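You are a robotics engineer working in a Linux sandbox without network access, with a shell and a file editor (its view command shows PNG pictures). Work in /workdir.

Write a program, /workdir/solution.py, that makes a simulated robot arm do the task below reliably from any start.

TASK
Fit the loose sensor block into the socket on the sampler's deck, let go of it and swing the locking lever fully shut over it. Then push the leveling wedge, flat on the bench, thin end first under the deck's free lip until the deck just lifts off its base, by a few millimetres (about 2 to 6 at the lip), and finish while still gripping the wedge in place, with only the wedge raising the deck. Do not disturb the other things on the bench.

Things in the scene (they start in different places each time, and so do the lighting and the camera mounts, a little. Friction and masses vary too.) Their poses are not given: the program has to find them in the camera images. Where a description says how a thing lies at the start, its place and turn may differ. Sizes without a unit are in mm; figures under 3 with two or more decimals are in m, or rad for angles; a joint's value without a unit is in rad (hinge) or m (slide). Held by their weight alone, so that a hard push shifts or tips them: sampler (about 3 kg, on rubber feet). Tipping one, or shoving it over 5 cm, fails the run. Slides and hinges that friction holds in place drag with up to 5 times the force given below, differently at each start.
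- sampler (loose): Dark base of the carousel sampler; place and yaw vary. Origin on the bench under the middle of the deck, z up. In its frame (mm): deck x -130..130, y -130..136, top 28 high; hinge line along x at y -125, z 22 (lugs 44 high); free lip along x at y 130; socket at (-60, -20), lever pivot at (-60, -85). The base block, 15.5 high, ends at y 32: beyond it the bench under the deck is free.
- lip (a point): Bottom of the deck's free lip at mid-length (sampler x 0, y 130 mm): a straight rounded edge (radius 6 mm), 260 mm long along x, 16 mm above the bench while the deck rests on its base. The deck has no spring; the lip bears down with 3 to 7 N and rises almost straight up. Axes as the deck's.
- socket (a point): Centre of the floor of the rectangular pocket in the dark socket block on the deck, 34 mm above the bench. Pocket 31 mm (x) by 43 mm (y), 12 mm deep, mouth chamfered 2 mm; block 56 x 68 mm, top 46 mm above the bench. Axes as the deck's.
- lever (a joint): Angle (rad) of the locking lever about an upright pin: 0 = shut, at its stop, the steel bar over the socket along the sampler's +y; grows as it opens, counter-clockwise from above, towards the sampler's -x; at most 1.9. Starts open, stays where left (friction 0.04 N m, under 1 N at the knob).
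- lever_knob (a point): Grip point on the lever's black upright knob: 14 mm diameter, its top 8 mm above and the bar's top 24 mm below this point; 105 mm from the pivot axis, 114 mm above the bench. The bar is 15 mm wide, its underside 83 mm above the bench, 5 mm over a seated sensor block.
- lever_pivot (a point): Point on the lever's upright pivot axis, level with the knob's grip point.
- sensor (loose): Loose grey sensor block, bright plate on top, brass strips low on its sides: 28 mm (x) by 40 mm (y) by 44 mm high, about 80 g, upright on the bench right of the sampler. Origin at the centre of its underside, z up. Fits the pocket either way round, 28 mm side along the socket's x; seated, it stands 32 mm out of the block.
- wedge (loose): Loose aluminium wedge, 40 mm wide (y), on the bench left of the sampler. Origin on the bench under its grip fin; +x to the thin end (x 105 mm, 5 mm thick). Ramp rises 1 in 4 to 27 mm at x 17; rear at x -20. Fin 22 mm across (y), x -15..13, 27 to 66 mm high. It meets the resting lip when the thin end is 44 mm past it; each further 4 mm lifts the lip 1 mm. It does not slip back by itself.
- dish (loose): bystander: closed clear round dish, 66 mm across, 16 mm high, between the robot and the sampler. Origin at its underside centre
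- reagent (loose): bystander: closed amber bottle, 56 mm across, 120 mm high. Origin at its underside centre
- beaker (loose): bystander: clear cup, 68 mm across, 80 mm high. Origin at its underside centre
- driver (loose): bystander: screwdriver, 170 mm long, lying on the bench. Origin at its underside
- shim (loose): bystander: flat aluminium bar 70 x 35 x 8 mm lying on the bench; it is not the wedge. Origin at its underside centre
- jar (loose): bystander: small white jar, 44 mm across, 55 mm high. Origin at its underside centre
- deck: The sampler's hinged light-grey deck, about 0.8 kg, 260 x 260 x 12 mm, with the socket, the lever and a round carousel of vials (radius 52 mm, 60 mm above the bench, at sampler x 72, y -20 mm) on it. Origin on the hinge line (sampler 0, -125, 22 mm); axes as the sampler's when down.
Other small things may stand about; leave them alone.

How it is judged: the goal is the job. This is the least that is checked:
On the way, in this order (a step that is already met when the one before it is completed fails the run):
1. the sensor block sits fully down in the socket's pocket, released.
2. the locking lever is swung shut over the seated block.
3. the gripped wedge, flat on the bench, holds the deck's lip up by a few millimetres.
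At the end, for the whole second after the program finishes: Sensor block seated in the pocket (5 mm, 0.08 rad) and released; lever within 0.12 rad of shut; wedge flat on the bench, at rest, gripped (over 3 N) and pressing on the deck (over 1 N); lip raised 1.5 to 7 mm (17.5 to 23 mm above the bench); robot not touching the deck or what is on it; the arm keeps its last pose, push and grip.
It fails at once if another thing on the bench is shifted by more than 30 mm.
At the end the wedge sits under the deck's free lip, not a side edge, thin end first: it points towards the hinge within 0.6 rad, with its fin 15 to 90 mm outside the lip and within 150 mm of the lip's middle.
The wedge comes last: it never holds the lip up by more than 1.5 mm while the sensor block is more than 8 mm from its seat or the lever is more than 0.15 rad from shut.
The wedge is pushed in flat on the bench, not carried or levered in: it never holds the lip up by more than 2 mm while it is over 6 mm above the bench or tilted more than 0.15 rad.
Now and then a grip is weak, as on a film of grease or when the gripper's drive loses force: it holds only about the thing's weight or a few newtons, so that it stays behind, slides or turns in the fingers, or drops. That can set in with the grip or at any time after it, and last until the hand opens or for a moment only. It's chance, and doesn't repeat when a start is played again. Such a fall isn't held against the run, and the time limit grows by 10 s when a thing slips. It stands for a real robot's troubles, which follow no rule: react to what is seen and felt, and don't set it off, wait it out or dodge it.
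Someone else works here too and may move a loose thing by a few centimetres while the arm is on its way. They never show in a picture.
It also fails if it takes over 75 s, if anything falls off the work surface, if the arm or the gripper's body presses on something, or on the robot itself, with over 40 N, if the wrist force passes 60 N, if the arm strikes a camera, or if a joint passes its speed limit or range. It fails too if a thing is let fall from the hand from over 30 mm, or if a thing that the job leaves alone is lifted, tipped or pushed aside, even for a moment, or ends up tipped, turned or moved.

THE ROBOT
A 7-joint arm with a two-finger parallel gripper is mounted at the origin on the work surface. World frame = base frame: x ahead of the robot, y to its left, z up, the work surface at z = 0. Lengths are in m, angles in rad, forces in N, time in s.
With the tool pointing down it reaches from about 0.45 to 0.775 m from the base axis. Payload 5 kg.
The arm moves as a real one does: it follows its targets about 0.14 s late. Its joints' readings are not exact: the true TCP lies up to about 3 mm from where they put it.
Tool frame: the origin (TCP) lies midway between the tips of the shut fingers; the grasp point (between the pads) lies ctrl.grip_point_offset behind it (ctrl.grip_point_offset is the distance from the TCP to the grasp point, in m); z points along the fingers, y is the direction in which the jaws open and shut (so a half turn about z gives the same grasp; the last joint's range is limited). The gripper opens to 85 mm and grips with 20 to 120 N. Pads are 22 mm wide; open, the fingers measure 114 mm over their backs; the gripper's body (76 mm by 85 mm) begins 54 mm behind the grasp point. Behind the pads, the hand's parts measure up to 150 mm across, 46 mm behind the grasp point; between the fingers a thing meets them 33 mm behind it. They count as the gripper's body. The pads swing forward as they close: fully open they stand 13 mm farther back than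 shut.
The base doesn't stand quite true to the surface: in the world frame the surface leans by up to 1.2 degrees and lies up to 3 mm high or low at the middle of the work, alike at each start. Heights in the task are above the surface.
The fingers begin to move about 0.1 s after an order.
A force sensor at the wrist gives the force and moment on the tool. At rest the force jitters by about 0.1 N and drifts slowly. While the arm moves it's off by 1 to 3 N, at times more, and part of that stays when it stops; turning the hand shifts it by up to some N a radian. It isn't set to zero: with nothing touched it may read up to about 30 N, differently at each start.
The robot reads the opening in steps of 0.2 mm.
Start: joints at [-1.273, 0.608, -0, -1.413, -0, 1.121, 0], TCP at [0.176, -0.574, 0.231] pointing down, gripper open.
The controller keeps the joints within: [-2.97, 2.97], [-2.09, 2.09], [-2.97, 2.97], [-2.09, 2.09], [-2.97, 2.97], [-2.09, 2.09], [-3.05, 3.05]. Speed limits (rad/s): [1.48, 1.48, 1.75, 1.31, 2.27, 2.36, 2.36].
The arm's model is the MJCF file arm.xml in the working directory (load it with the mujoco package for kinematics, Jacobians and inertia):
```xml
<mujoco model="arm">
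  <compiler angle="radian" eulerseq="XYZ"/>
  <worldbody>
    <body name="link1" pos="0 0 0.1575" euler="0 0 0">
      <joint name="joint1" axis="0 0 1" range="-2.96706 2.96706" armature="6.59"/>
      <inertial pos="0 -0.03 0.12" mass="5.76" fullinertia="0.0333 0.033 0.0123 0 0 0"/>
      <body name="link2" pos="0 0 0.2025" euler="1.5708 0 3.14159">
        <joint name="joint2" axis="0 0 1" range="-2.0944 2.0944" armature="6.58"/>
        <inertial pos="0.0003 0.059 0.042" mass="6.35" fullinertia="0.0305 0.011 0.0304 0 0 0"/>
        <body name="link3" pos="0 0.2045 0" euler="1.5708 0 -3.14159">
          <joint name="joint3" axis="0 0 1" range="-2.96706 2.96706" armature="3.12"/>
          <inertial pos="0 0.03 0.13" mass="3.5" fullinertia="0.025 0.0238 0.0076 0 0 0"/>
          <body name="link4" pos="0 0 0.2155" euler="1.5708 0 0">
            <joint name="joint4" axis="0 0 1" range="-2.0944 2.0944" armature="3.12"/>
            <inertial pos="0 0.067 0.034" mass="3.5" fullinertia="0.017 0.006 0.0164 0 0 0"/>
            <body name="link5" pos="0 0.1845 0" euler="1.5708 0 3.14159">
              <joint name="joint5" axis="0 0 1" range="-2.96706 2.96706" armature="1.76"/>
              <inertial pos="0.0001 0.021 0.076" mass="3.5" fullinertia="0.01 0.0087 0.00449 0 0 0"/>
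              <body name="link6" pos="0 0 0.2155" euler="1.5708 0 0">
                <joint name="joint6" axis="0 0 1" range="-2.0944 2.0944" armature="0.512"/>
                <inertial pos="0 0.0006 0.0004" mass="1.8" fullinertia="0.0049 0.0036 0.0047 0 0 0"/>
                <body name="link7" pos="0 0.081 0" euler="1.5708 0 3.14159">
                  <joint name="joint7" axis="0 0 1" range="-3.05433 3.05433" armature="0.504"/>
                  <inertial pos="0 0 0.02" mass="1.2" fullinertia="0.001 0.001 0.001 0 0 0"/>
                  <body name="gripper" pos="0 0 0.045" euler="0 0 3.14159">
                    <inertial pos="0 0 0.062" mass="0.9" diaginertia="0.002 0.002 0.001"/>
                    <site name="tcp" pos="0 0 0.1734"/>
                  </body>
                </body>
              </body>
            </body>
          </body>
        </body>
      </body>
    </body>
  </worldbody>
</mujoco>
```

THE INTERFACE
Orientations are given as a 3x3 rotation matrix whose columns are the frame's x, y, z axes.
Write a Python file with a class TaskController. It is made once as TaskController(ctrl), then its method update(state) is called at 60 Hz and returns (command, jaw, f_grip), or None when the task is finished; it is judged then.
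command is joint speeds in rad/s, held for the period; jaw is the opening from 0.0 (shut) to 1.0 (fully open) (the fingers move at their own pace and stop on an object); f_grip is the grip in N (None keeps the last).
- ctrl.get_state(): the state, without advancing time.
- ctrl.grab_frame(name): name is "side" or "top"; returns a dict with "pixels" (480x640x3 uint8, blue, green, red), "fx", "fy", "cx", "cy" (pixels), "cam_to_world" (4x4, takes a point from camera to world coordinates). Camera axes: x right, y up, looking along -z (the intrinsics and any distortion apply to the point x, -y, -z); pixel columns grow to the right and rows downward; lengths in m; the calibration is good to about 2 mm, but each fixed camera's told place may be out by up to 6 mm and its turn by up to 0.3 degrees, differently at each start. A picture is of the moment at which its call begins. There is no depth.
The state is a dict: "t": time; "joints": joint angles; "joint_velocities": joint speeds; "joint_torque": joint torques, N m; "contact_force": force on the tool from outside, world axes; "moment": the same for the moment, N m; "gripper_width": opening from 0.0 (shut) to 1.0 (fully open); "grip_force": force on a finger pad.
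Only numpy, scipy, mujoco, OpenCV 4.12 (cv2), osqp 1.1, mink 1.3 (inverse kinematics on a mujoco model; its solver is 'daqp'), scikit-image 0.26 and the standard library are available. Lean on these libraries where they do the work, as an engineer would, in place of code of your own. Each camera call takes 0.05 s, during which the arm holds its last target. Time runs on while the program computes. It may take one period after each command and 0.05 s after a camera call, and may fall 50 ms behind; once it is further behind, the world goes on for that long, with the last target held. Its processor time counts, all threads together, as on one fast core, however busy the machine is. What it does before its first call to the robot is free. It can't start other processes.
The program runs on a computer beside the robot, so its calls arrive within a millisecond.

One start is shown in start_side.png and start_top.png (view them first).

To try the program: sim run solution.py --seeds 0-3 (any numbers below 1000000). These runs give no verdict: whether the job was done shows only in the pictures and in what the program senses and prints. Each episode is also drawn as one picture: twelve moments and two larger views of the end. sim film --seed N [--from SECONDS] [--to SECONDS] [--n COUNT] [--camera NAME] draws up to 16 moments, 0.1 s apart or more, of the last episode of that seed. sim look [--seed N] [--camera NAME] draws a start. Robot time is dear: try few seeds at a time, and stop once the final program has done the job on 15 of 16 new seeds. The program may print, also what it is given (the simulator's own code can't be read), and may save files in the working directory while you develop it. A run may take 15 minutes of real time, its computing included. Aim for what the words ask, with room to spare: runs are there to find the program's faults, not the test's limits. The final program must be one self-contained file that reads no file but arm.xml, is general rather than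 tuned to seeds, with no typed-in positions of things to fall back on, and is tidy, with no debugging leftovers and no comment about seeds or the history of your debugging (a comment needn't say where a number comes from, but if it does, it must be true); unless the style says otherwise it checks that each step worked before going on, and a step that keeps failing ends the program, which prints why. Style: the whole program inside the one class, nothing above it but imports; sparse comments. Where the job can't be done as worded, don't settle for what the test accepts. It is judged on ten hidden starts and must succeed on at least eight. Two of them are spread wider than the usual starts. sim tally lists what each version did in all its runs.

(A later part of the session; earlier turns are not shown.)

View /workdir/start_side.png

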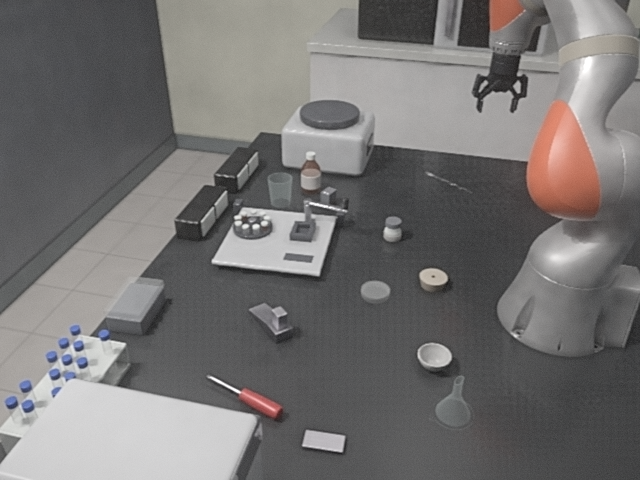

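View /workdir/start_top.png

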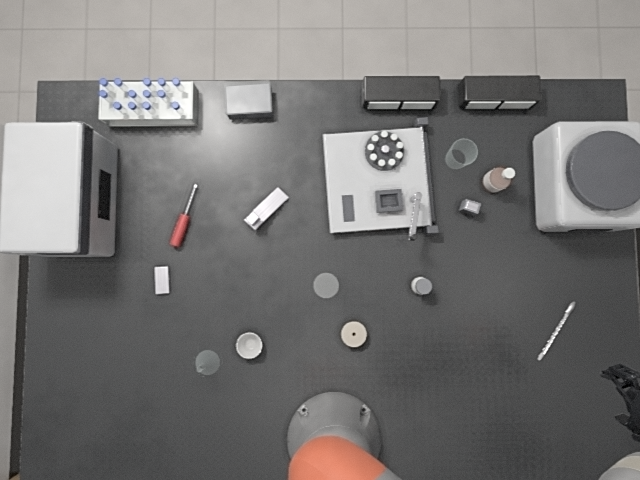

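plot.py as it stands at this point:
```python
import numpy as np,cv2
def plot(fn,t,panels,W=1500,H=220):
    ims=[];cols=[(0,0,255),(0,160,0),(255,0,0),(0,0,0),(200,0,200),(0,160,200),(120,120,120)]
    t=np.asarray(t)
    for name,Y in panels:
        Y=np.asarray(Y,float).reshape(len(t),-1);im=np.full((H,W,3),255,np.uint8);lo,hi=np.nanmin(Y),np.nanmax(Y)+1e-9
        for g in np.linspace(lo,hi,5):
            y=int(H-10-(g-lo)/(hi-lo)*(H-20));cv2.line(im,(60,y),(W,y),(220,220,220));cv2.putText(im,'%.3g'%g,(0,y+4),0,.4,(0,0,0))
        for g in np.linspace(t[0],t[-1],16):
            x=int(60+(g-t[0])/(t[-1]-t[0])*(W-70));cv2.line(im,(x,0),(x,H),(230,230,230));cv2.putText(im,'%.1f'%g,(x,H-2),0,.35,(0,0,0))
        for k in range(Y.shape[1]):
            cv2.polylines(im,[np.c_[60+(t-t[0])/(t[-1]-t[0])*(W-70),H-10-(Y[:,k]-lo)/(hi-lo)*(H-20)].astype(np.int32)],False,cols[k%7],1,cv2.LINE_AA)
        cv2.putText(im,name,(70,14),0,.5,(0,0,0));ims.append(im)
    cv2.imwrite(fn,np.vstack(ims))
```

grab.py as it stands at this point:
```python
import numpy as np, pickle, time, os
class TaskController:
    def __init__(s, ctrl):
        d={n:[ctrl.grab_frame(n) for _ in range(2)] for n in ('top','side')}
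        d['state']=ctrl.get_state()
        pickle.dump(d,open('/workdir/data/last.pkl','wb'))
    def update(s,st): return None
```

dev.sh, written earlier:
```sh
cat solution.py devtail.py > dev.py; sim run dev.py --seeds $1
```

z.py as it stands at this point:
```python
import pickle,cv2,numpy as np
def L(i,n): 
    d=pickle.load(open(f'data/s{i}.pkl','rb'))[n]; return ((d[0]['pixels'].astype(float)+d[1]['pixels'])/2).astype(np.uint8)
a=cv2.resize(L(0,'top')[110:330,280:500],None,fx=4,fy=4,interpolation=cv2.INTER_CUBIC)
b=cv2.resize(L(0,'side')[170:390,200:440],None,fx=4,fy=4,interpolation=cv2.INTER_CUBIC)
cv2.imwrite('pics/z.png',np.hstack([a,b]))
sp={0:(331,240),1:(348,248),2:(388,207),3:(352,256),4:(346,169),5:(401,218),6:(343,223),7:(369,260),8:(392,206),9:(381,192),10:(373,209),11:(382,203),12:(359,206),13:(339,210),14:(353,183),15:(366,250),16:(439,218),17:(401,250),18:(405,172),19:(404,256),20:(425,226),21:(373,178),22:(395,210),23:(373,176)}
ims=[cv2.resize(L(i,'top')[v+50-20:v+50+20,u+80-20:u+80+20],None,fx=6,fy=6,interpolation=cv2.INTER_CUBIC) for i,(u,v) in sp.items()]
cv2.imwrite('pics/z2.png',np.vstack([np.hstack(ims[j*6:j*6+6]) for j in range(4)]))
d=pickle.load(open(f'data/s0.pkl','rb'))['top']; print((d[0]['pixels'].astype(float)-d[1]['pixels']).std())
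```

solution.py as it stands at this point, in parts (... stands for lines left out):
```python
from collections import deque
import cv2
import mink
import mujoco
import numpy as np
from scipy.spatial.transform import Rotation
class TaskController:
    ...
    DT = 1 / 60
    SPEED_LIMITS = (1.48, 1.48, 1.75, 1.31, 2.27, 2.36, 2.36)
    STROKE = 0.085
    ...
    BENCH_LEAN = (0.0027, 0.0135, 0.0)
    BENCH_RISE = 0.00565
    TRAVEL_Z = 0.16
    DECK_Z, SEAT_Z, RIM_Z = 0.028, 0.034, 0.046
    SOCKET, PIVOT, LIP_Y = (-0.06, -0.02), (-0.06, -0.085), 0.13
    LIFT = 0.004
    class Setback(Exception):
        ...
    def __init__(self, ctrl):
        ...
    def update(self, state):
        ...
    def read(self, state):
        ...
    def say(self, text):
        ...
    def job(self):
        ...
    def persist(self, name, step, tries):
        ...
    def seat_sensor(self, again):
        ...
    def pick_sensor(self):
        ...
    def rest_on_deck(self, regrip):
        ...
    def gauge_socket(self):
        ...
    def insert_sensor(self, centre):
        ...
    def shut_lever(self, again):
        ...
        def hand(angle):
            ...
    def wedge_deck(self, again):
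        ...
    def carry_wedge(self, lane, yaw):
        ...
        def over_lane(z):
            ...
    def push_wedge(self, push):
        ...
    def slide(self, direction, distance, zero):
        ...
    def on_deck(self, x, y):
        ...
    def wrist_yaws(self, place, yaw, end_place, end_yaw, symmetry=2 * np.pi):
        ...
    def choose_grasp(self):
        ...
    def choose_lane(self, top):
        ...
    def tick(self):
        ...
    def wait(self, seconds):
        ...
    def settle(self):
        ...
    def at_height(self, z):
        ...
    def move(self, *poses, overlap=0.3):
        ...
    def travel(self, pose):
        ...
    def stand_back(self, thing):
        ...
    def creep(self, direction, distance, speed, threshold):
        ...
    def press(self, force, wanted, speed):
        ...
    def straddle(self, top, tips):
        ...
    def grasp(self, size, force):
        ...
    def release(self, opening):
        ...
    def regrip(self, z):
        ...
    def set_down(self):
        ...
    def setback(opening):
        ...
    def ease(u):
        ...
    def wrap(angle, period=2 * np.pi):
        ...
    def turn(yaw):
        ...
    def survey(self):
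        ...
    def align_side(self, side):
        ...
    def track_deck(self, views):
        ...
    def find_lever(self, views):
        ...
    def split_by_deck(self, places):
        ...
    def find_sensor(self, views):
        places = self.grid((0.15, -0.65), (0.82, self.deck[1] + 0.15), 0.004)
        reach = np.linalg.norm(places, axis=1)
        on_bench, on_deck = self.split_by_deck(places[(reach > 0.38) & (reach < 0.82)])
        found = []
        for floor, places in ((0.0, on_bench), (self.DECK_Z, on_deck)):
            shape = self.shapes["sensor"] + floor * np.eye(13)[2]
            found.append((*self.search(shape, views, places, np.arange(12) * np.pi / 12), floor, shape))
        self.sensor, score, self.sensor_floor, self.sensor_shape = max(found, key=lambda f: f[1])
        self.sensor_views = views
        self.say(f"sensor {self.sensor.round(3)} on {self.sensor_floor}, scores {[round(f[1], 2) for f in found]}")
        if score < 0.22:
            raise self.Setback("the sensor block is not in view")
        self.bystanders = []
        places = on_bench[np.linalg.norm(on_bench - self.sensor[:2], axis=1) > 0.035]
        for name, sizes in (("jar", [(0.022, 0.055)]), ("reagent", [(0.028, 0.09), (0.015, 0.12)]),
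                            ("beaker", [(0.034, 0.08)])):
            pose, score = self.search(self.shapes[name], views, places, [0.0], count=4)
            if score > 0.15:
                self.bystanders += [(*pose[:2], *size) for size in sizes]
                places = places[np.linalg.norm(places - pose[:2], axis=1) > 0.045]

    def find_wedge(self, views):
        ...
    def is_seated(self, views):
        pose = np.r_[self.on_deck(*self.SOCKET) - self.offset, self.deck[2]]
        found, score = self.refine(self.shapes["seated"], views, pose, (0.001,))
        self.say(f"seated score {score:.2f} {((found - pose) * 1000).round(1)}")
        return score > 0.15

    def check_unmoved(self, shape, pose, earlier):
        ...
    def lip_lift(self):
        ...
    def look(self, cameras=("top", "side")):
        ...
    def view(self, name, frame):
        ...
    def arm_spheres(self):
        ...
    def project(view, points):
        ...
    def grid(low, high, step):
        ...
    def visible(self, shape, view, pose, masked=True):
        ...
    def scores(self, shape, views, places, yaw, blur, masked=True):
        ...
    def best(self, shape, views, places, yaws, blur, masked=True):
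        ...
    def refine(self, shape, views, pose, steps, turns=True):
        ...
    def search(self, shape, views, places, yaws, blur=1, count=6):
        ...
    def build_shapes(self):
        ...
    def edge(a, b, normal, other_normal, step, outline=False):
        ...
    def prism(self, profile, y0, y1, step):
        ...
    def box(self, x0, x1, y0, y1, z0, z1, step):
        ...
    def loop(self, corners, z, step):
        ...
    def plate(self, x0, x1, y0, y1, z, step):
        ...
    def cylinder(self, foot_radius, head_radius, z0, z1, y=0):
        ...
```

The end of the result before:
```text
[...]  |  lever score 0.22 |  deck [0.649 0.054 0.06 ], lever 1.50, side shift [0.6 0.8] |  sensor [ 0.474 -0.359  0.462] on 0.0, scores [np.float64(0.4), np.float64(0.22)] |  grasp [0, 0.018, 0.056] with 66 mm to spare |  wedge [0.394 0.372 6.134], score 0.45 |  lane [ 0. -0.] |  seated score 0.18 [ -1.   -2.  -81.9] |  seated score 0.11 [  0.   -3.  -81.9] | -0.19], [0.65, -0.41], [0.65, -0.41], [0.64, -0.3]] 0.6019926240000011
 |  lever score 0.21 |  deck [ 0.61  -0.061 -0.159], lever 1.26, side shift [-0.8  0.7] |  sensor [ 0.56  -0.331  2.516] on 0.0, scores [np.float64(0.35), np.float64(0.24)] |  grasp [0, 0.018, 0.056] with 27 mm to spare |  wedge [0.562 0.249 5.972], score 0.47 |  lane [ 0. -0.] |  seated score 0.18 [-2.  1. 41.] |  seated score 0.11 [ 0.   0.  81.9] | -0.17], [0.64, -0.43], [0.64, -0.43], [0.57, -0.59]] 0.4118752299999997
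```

```bash
cd /workdir; python - <<'E'
s=open('solution.py').read()
s=s.replace("score > 0.15\n\n    def check","score > 0.1\n\n    def check")
open('solution.py','w').write(s)
E
bash dev.sh 0-1
```

```text
seed 0: ran (46.6 s, 0.58 s of it while the program computed)
  peaks (forces smoothed over 0.04 s; joint_speed as a share of its limit): {'wrist_N': 24.34, 'joint_speed': 0.74}
  printed:
    /workdir/logs/1799220830918.pkl
      0.1 s  lever score 0.17
      0.1 s  deck [ 0.694 -0.111 -0.189], lever 1.68, side shift [3.  2.7]
      0.1 s  sensor [ 0.41  -0.216  0.524] on 0.0, scores [np.float64(0.41), np.float64(0.23)]
      0.1 s  grasp [0, 0.018, 0.056] with 33 mm to spare
      2.8 s  unmoved? 0.31 -> 0.30
      4.6 s  gripped 27.0 mm with 50 N
      8.7 s  deck met -0.0 mm from where expected
     12.6 s  socket felt [-1.7 -0.9] mm from where seen
     14.8 s  block stopped +0.1 mm from its seat, [-0.  -0.1] mm aside
     15.8 s  seated score 0.17 [ 1. -3. 41.]
     15.8 s  sensor seated
     25.1 s  lever score 0.15
     25.1 s  lever stop felt -0.7 mm from where expected
     25.1 s  shutting the lever: the lever is at 0.44 rad
     26.6 s  lever score 0.25
     35.2 s  lever score 0.05
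     35.2 s  shutting the lever: the lever is at 1.04 rad
     36.6 s  the sampler has moved by [ 0.026 -0.008 -0.059]
     36.6 s  lever score 0.24
     45.3 s  lever score 0.08
     45.3 s  shutting the lever: the lever is at 1.12 rad
     45.3 s  giving up: shutting the lever failed 3 times
seed 1: ran (42.18 s, 0.55 s of it while the program computed)
  peaks (forces smoothed over 0.04 s; joint_speed as a share of its limit): {'wrist_N': 35.59, 'joint_speed': 0.74}
  printed:
    /workdir/logs/1799220831174.pkl
      0.1 s  lever score 0.24
      0.1 s  deck [ 0.549 -0.103  0.182], lever 1.44, side shift [-1.4 -2.3]
      0.1 s  sensor [ 0.375 -0.252  0.082] on 0.0, scores [np.float64(0.43), np.float64(0.25)]
      0.1 s  grasp [0, 0.018, 0.056] with -3 mm to spare
      2.4 s  unmoved? 0.29 -> 0.29
      4.3 s  gripped 27.2 mm with 49 N
      8.3 s  deck met +0.1 mm from where expected
     12.8 s  socket felt [7.4 0.4] mm from where seen
     15.0 s  block stopped +0.1 mm from its seat, [-0.   0.1] mm aside
     16.0 s  seated score 0.21 [-1.  1. 41.]
     16.0 s  sensor seated
     24.9 s  lever score 0.27
     24.9 s  lever stop felt -0.1 mm from where expected
     24.9 s  lever shut (0.00 rad)
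     25.0 s  wedge [0.495 0.195 6.128], score 0.43
     25.0 s  lane [ 0. -0.]
     27.1 s  unmoved? 0.33 -> 0.33
     29.0 s  gripped 21.1 mm with 77 N
     32.6 s  bench met -0.1 mm from where expected
     35.6 s  thin end 52 mm past the lip, lift 0.0 mm
     36.6 s  thin end 64 mm past the lip, lift 3.0 mm
     37.3 s  thin end 68 mm past the lip, lift 4.9 mm
     38.1 s  thin end 64 mm past the lip, lift 3.2 mm
     38.8 s  thin end 68 mm past the lip, lift 5.1 mm
     39.5 s  thin end 63 mm past the lip, lift 3.0 mm
     40.3 s  thin end 67 mm past the lip, lift 3.5 mm
     40.9 s  done
seed 0 drawn, picture: /workdir/pics/film_30_0.png
seed 1 drawn, picture: /workdir/pics/film_30_1.png
2 run
```

View /workdir/pics/film_30_1.png

```bash
cd /workdir; cat > lg.py <<'E'
import pickle,sys,numpy as np,cv2,glob
from plot import plot
def frames(n):
    f=open(n+'.fr','rb');o=[]
    while True:
        try:o.append(pickle.load(f))
        except EOFError:return o
def show(n,a=0,b=99):
    L=pickle.load(open(n,'rb'));L=L[(L[:,0]>a)&(L[:,0]<b)]
    plot('pics/p.png',L[:,0],[('F',L[:,9:12]-L[0,9:12]),('M',L[:,12:15]-L[0,12:15]),('xy',L[:,6:8]-L[0,6:8]),('z',L[:,[3,8]]),('w',L[:,15]),('pad',L[:,16])],H=190)
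def sheet(n,cam,box,k,ts=None,cols=4,out='pics/z.png'):
    ims=[]
    for f in frames(n):
        if f[1]==cam and (ts is None or ts[0]<f[0]<ts[1]):
            im=cv2.resize(f[2]['pixels'][box[1]:box[3],box[0]:box[2]],None,fx=k,fy=k,interpolation=cv2.INTER_CUBIC);cv2.putText(im,'%.1f'%f[0],(5,20),0,.7,(0,255,255),2);ims.append(im)
    while len(ims)%cols: ims.append(ims[0]*0)
    cv2.imwrite(out,np.vstack([np.hstack(ims[i:i+cols]) for i in range(0,len(ims),cols)]))
E
python -c "
from lg import *
show('logs/1799220831174.pkl',30)
sheet('logs/1799220830918.pkl','side',(190,140,390,300),2.4)
sheet('logs/1799220831174.pkl','side',(240,160,440,340),2.4,(15,50),out='pics/z2.png')"
```

View /workdir/pics/p.png

View /workdir/pics/z.png

View /workdir/pics/z2.png

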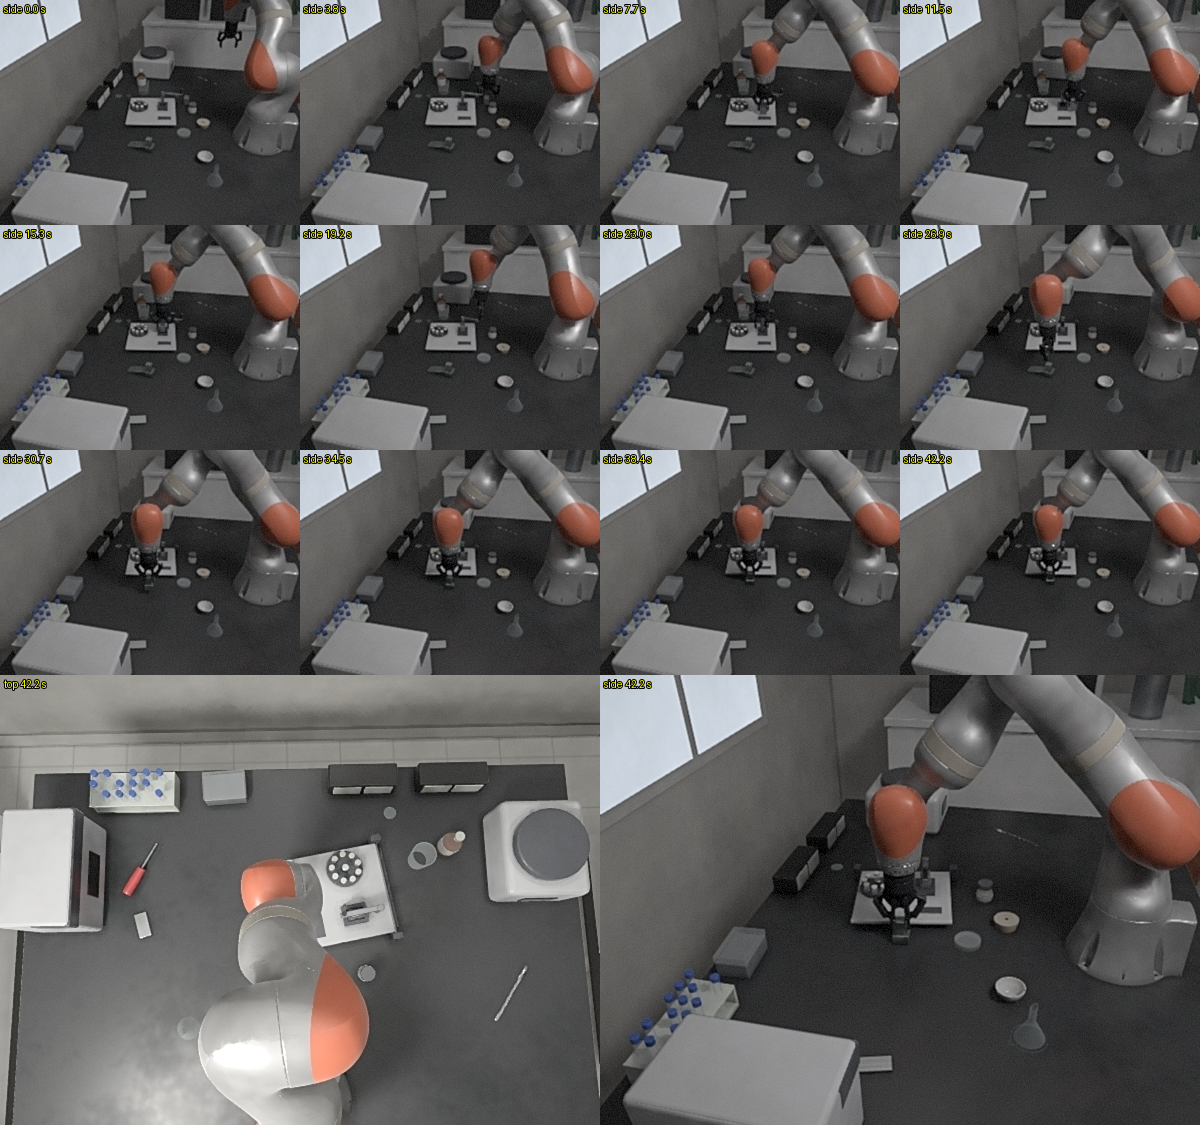

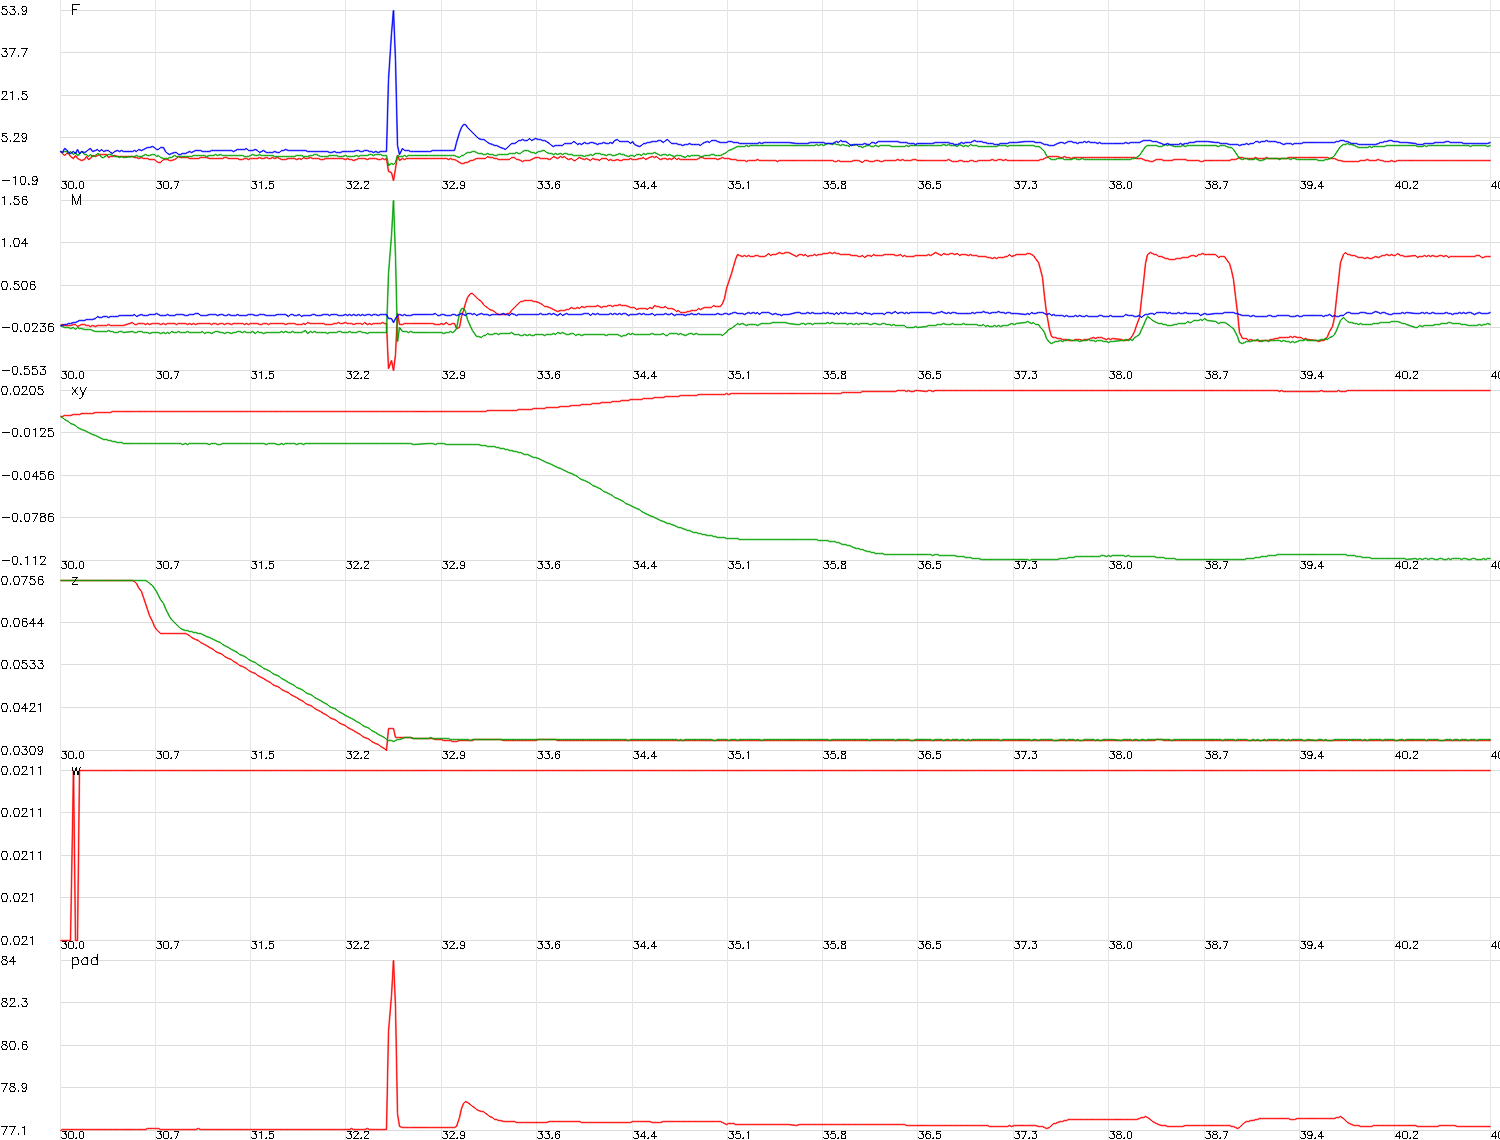

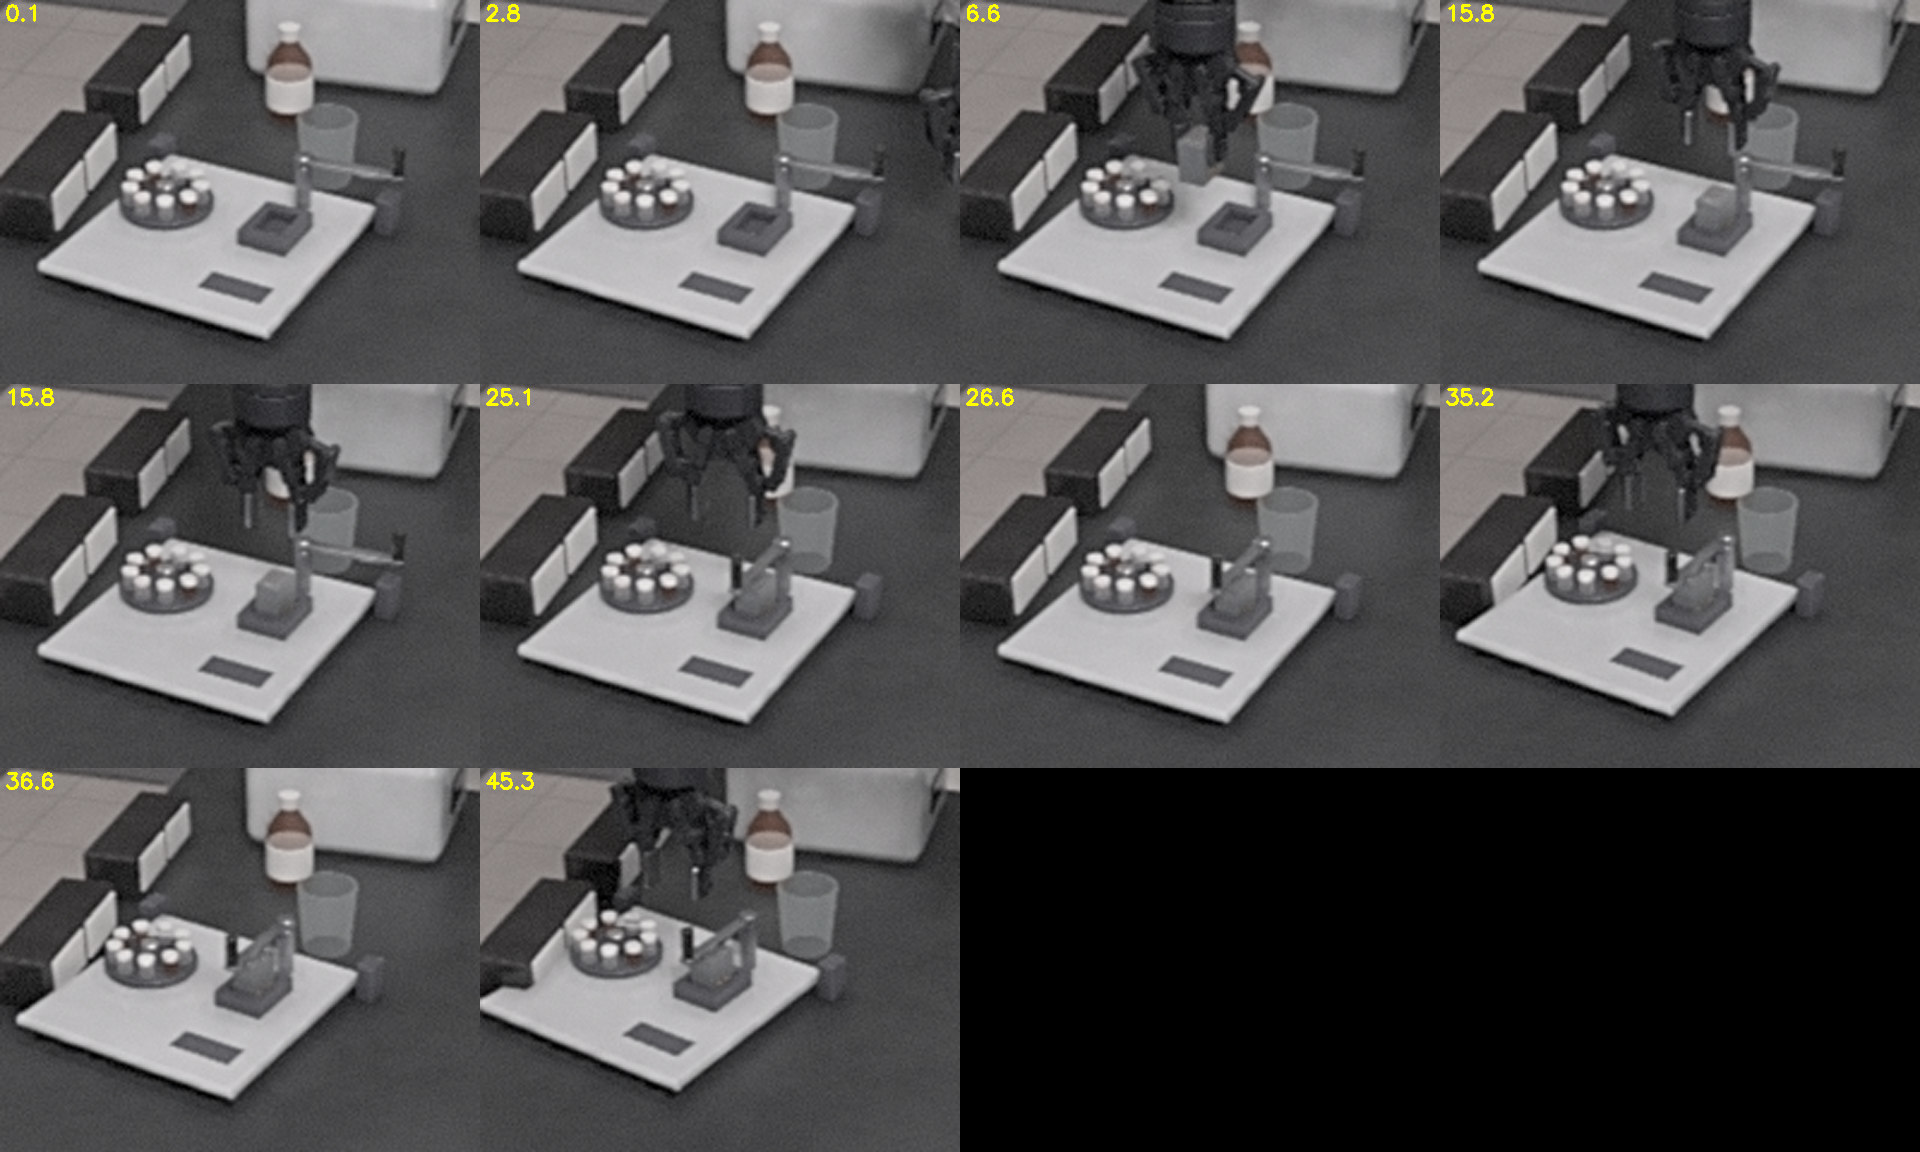

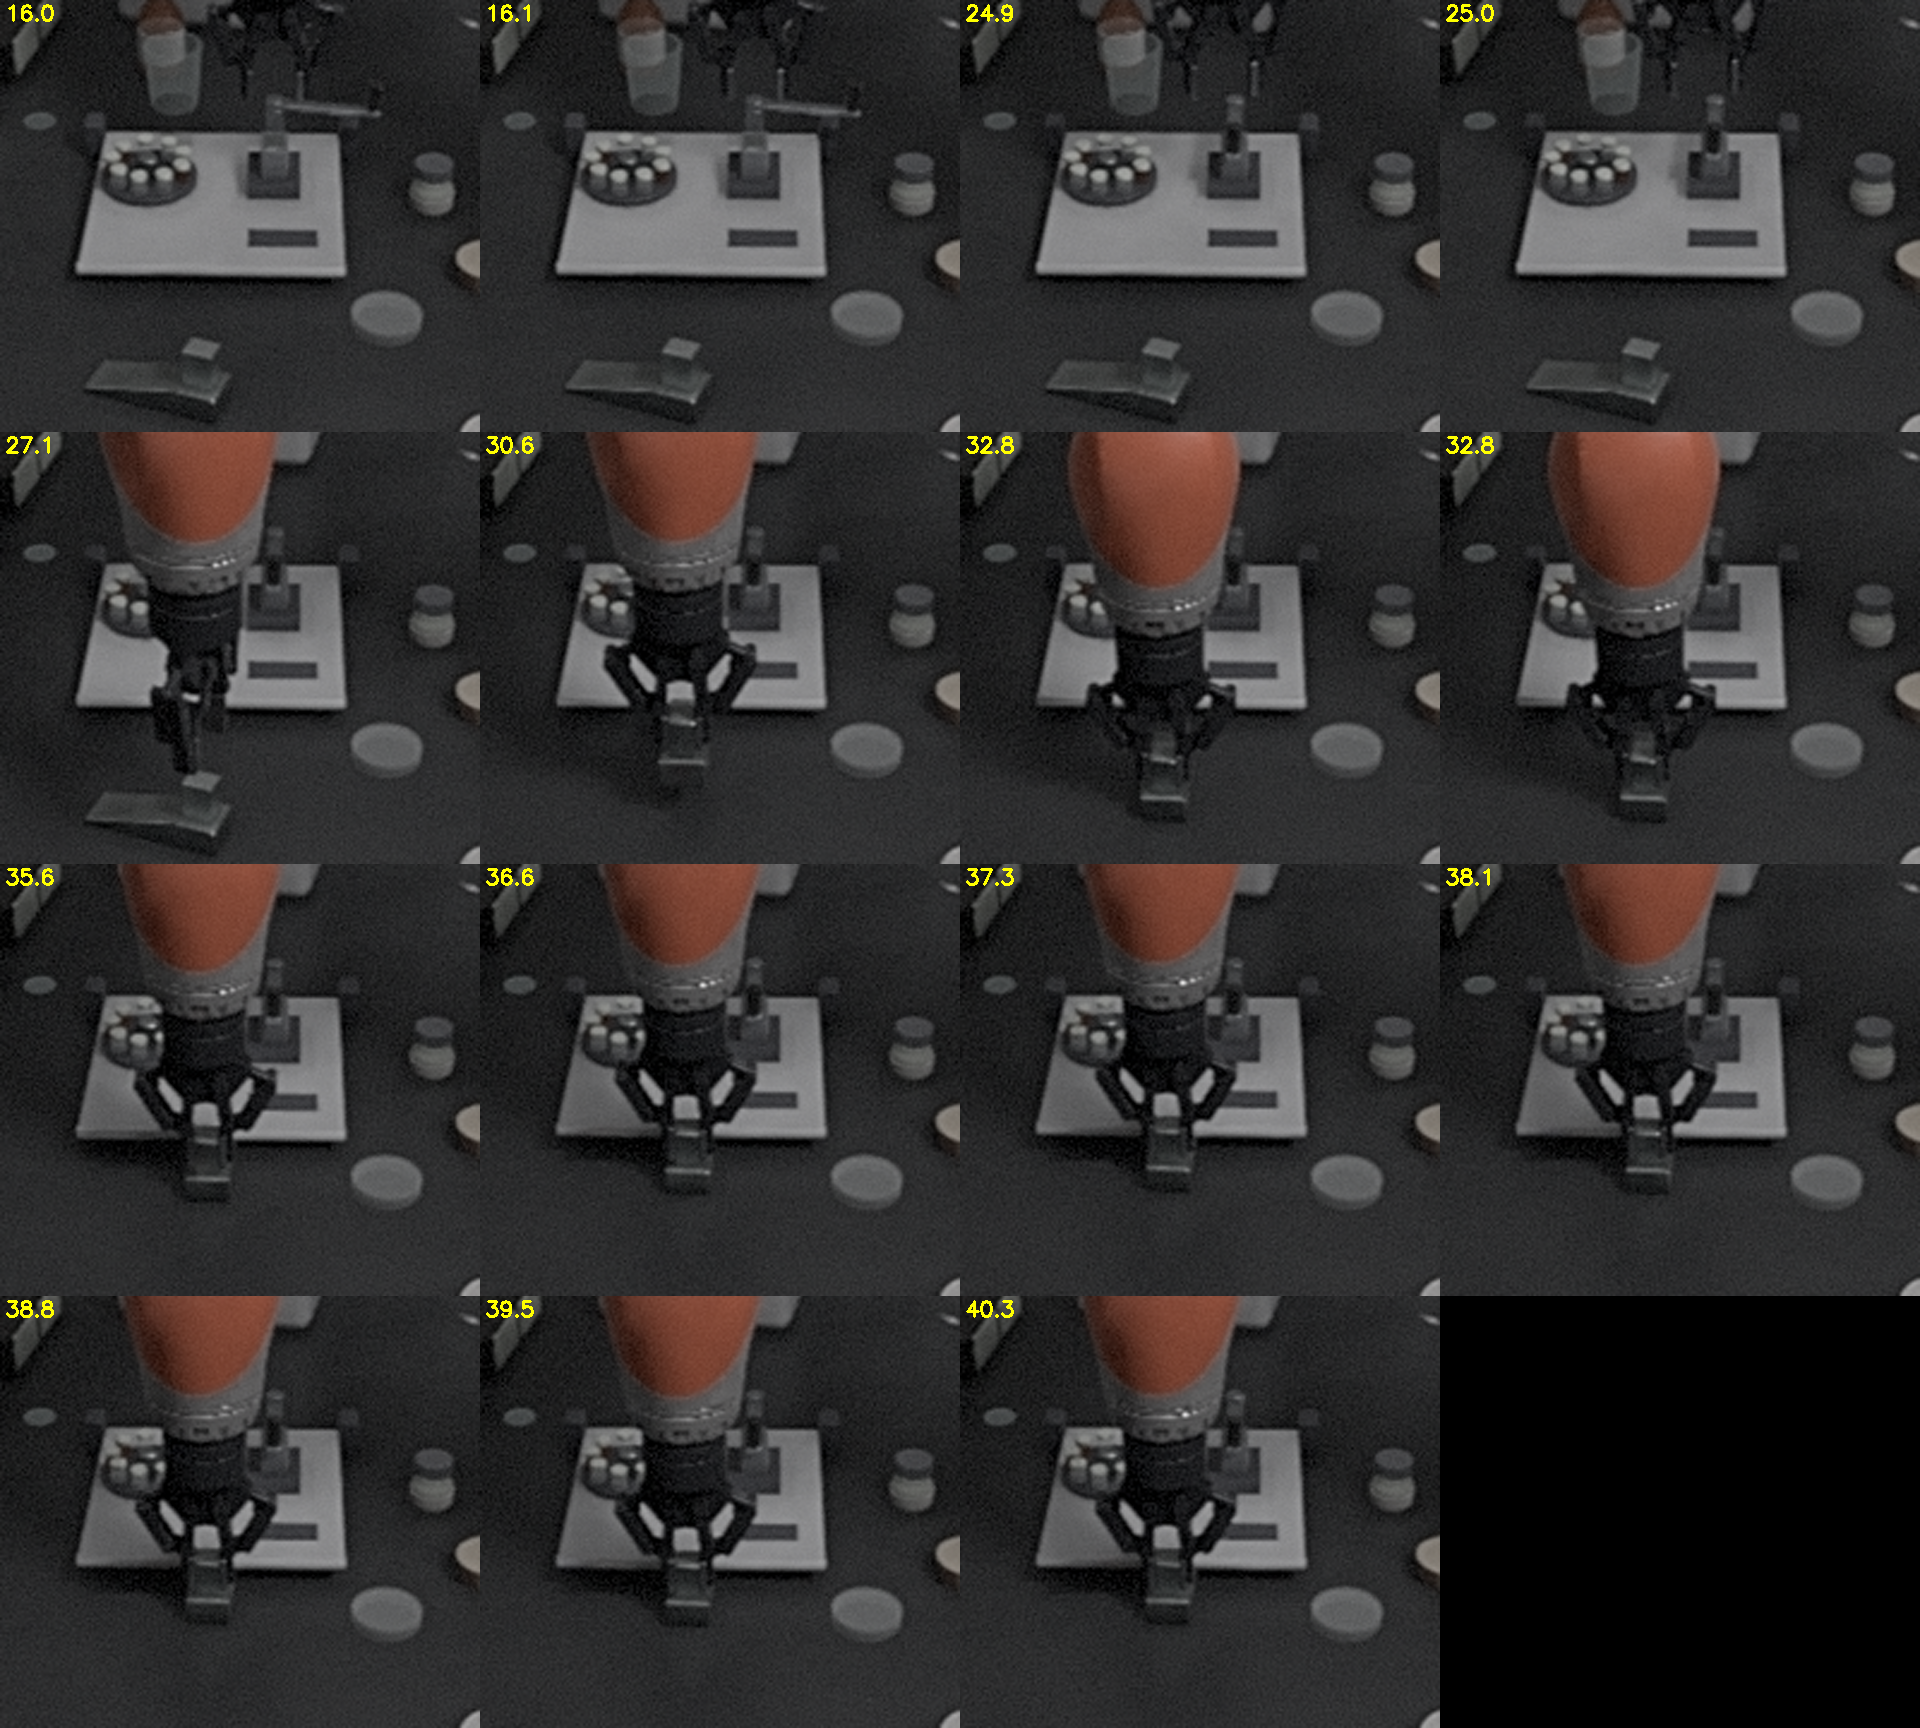

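```bash
cd /workdir; python -c "
from lg import *
show('logs/1799220831174.pkl',2,25)"; cat > g2.sh <<'E'
for i in $(seq 24 79); do sim run grab.py --seeds $i >/dev/null; mv data/last.pkl data/s$i.pkl; done
E
bash g2.sh; ls data | wc -l
```

View /workdir/pics/p.png

```text
81
```

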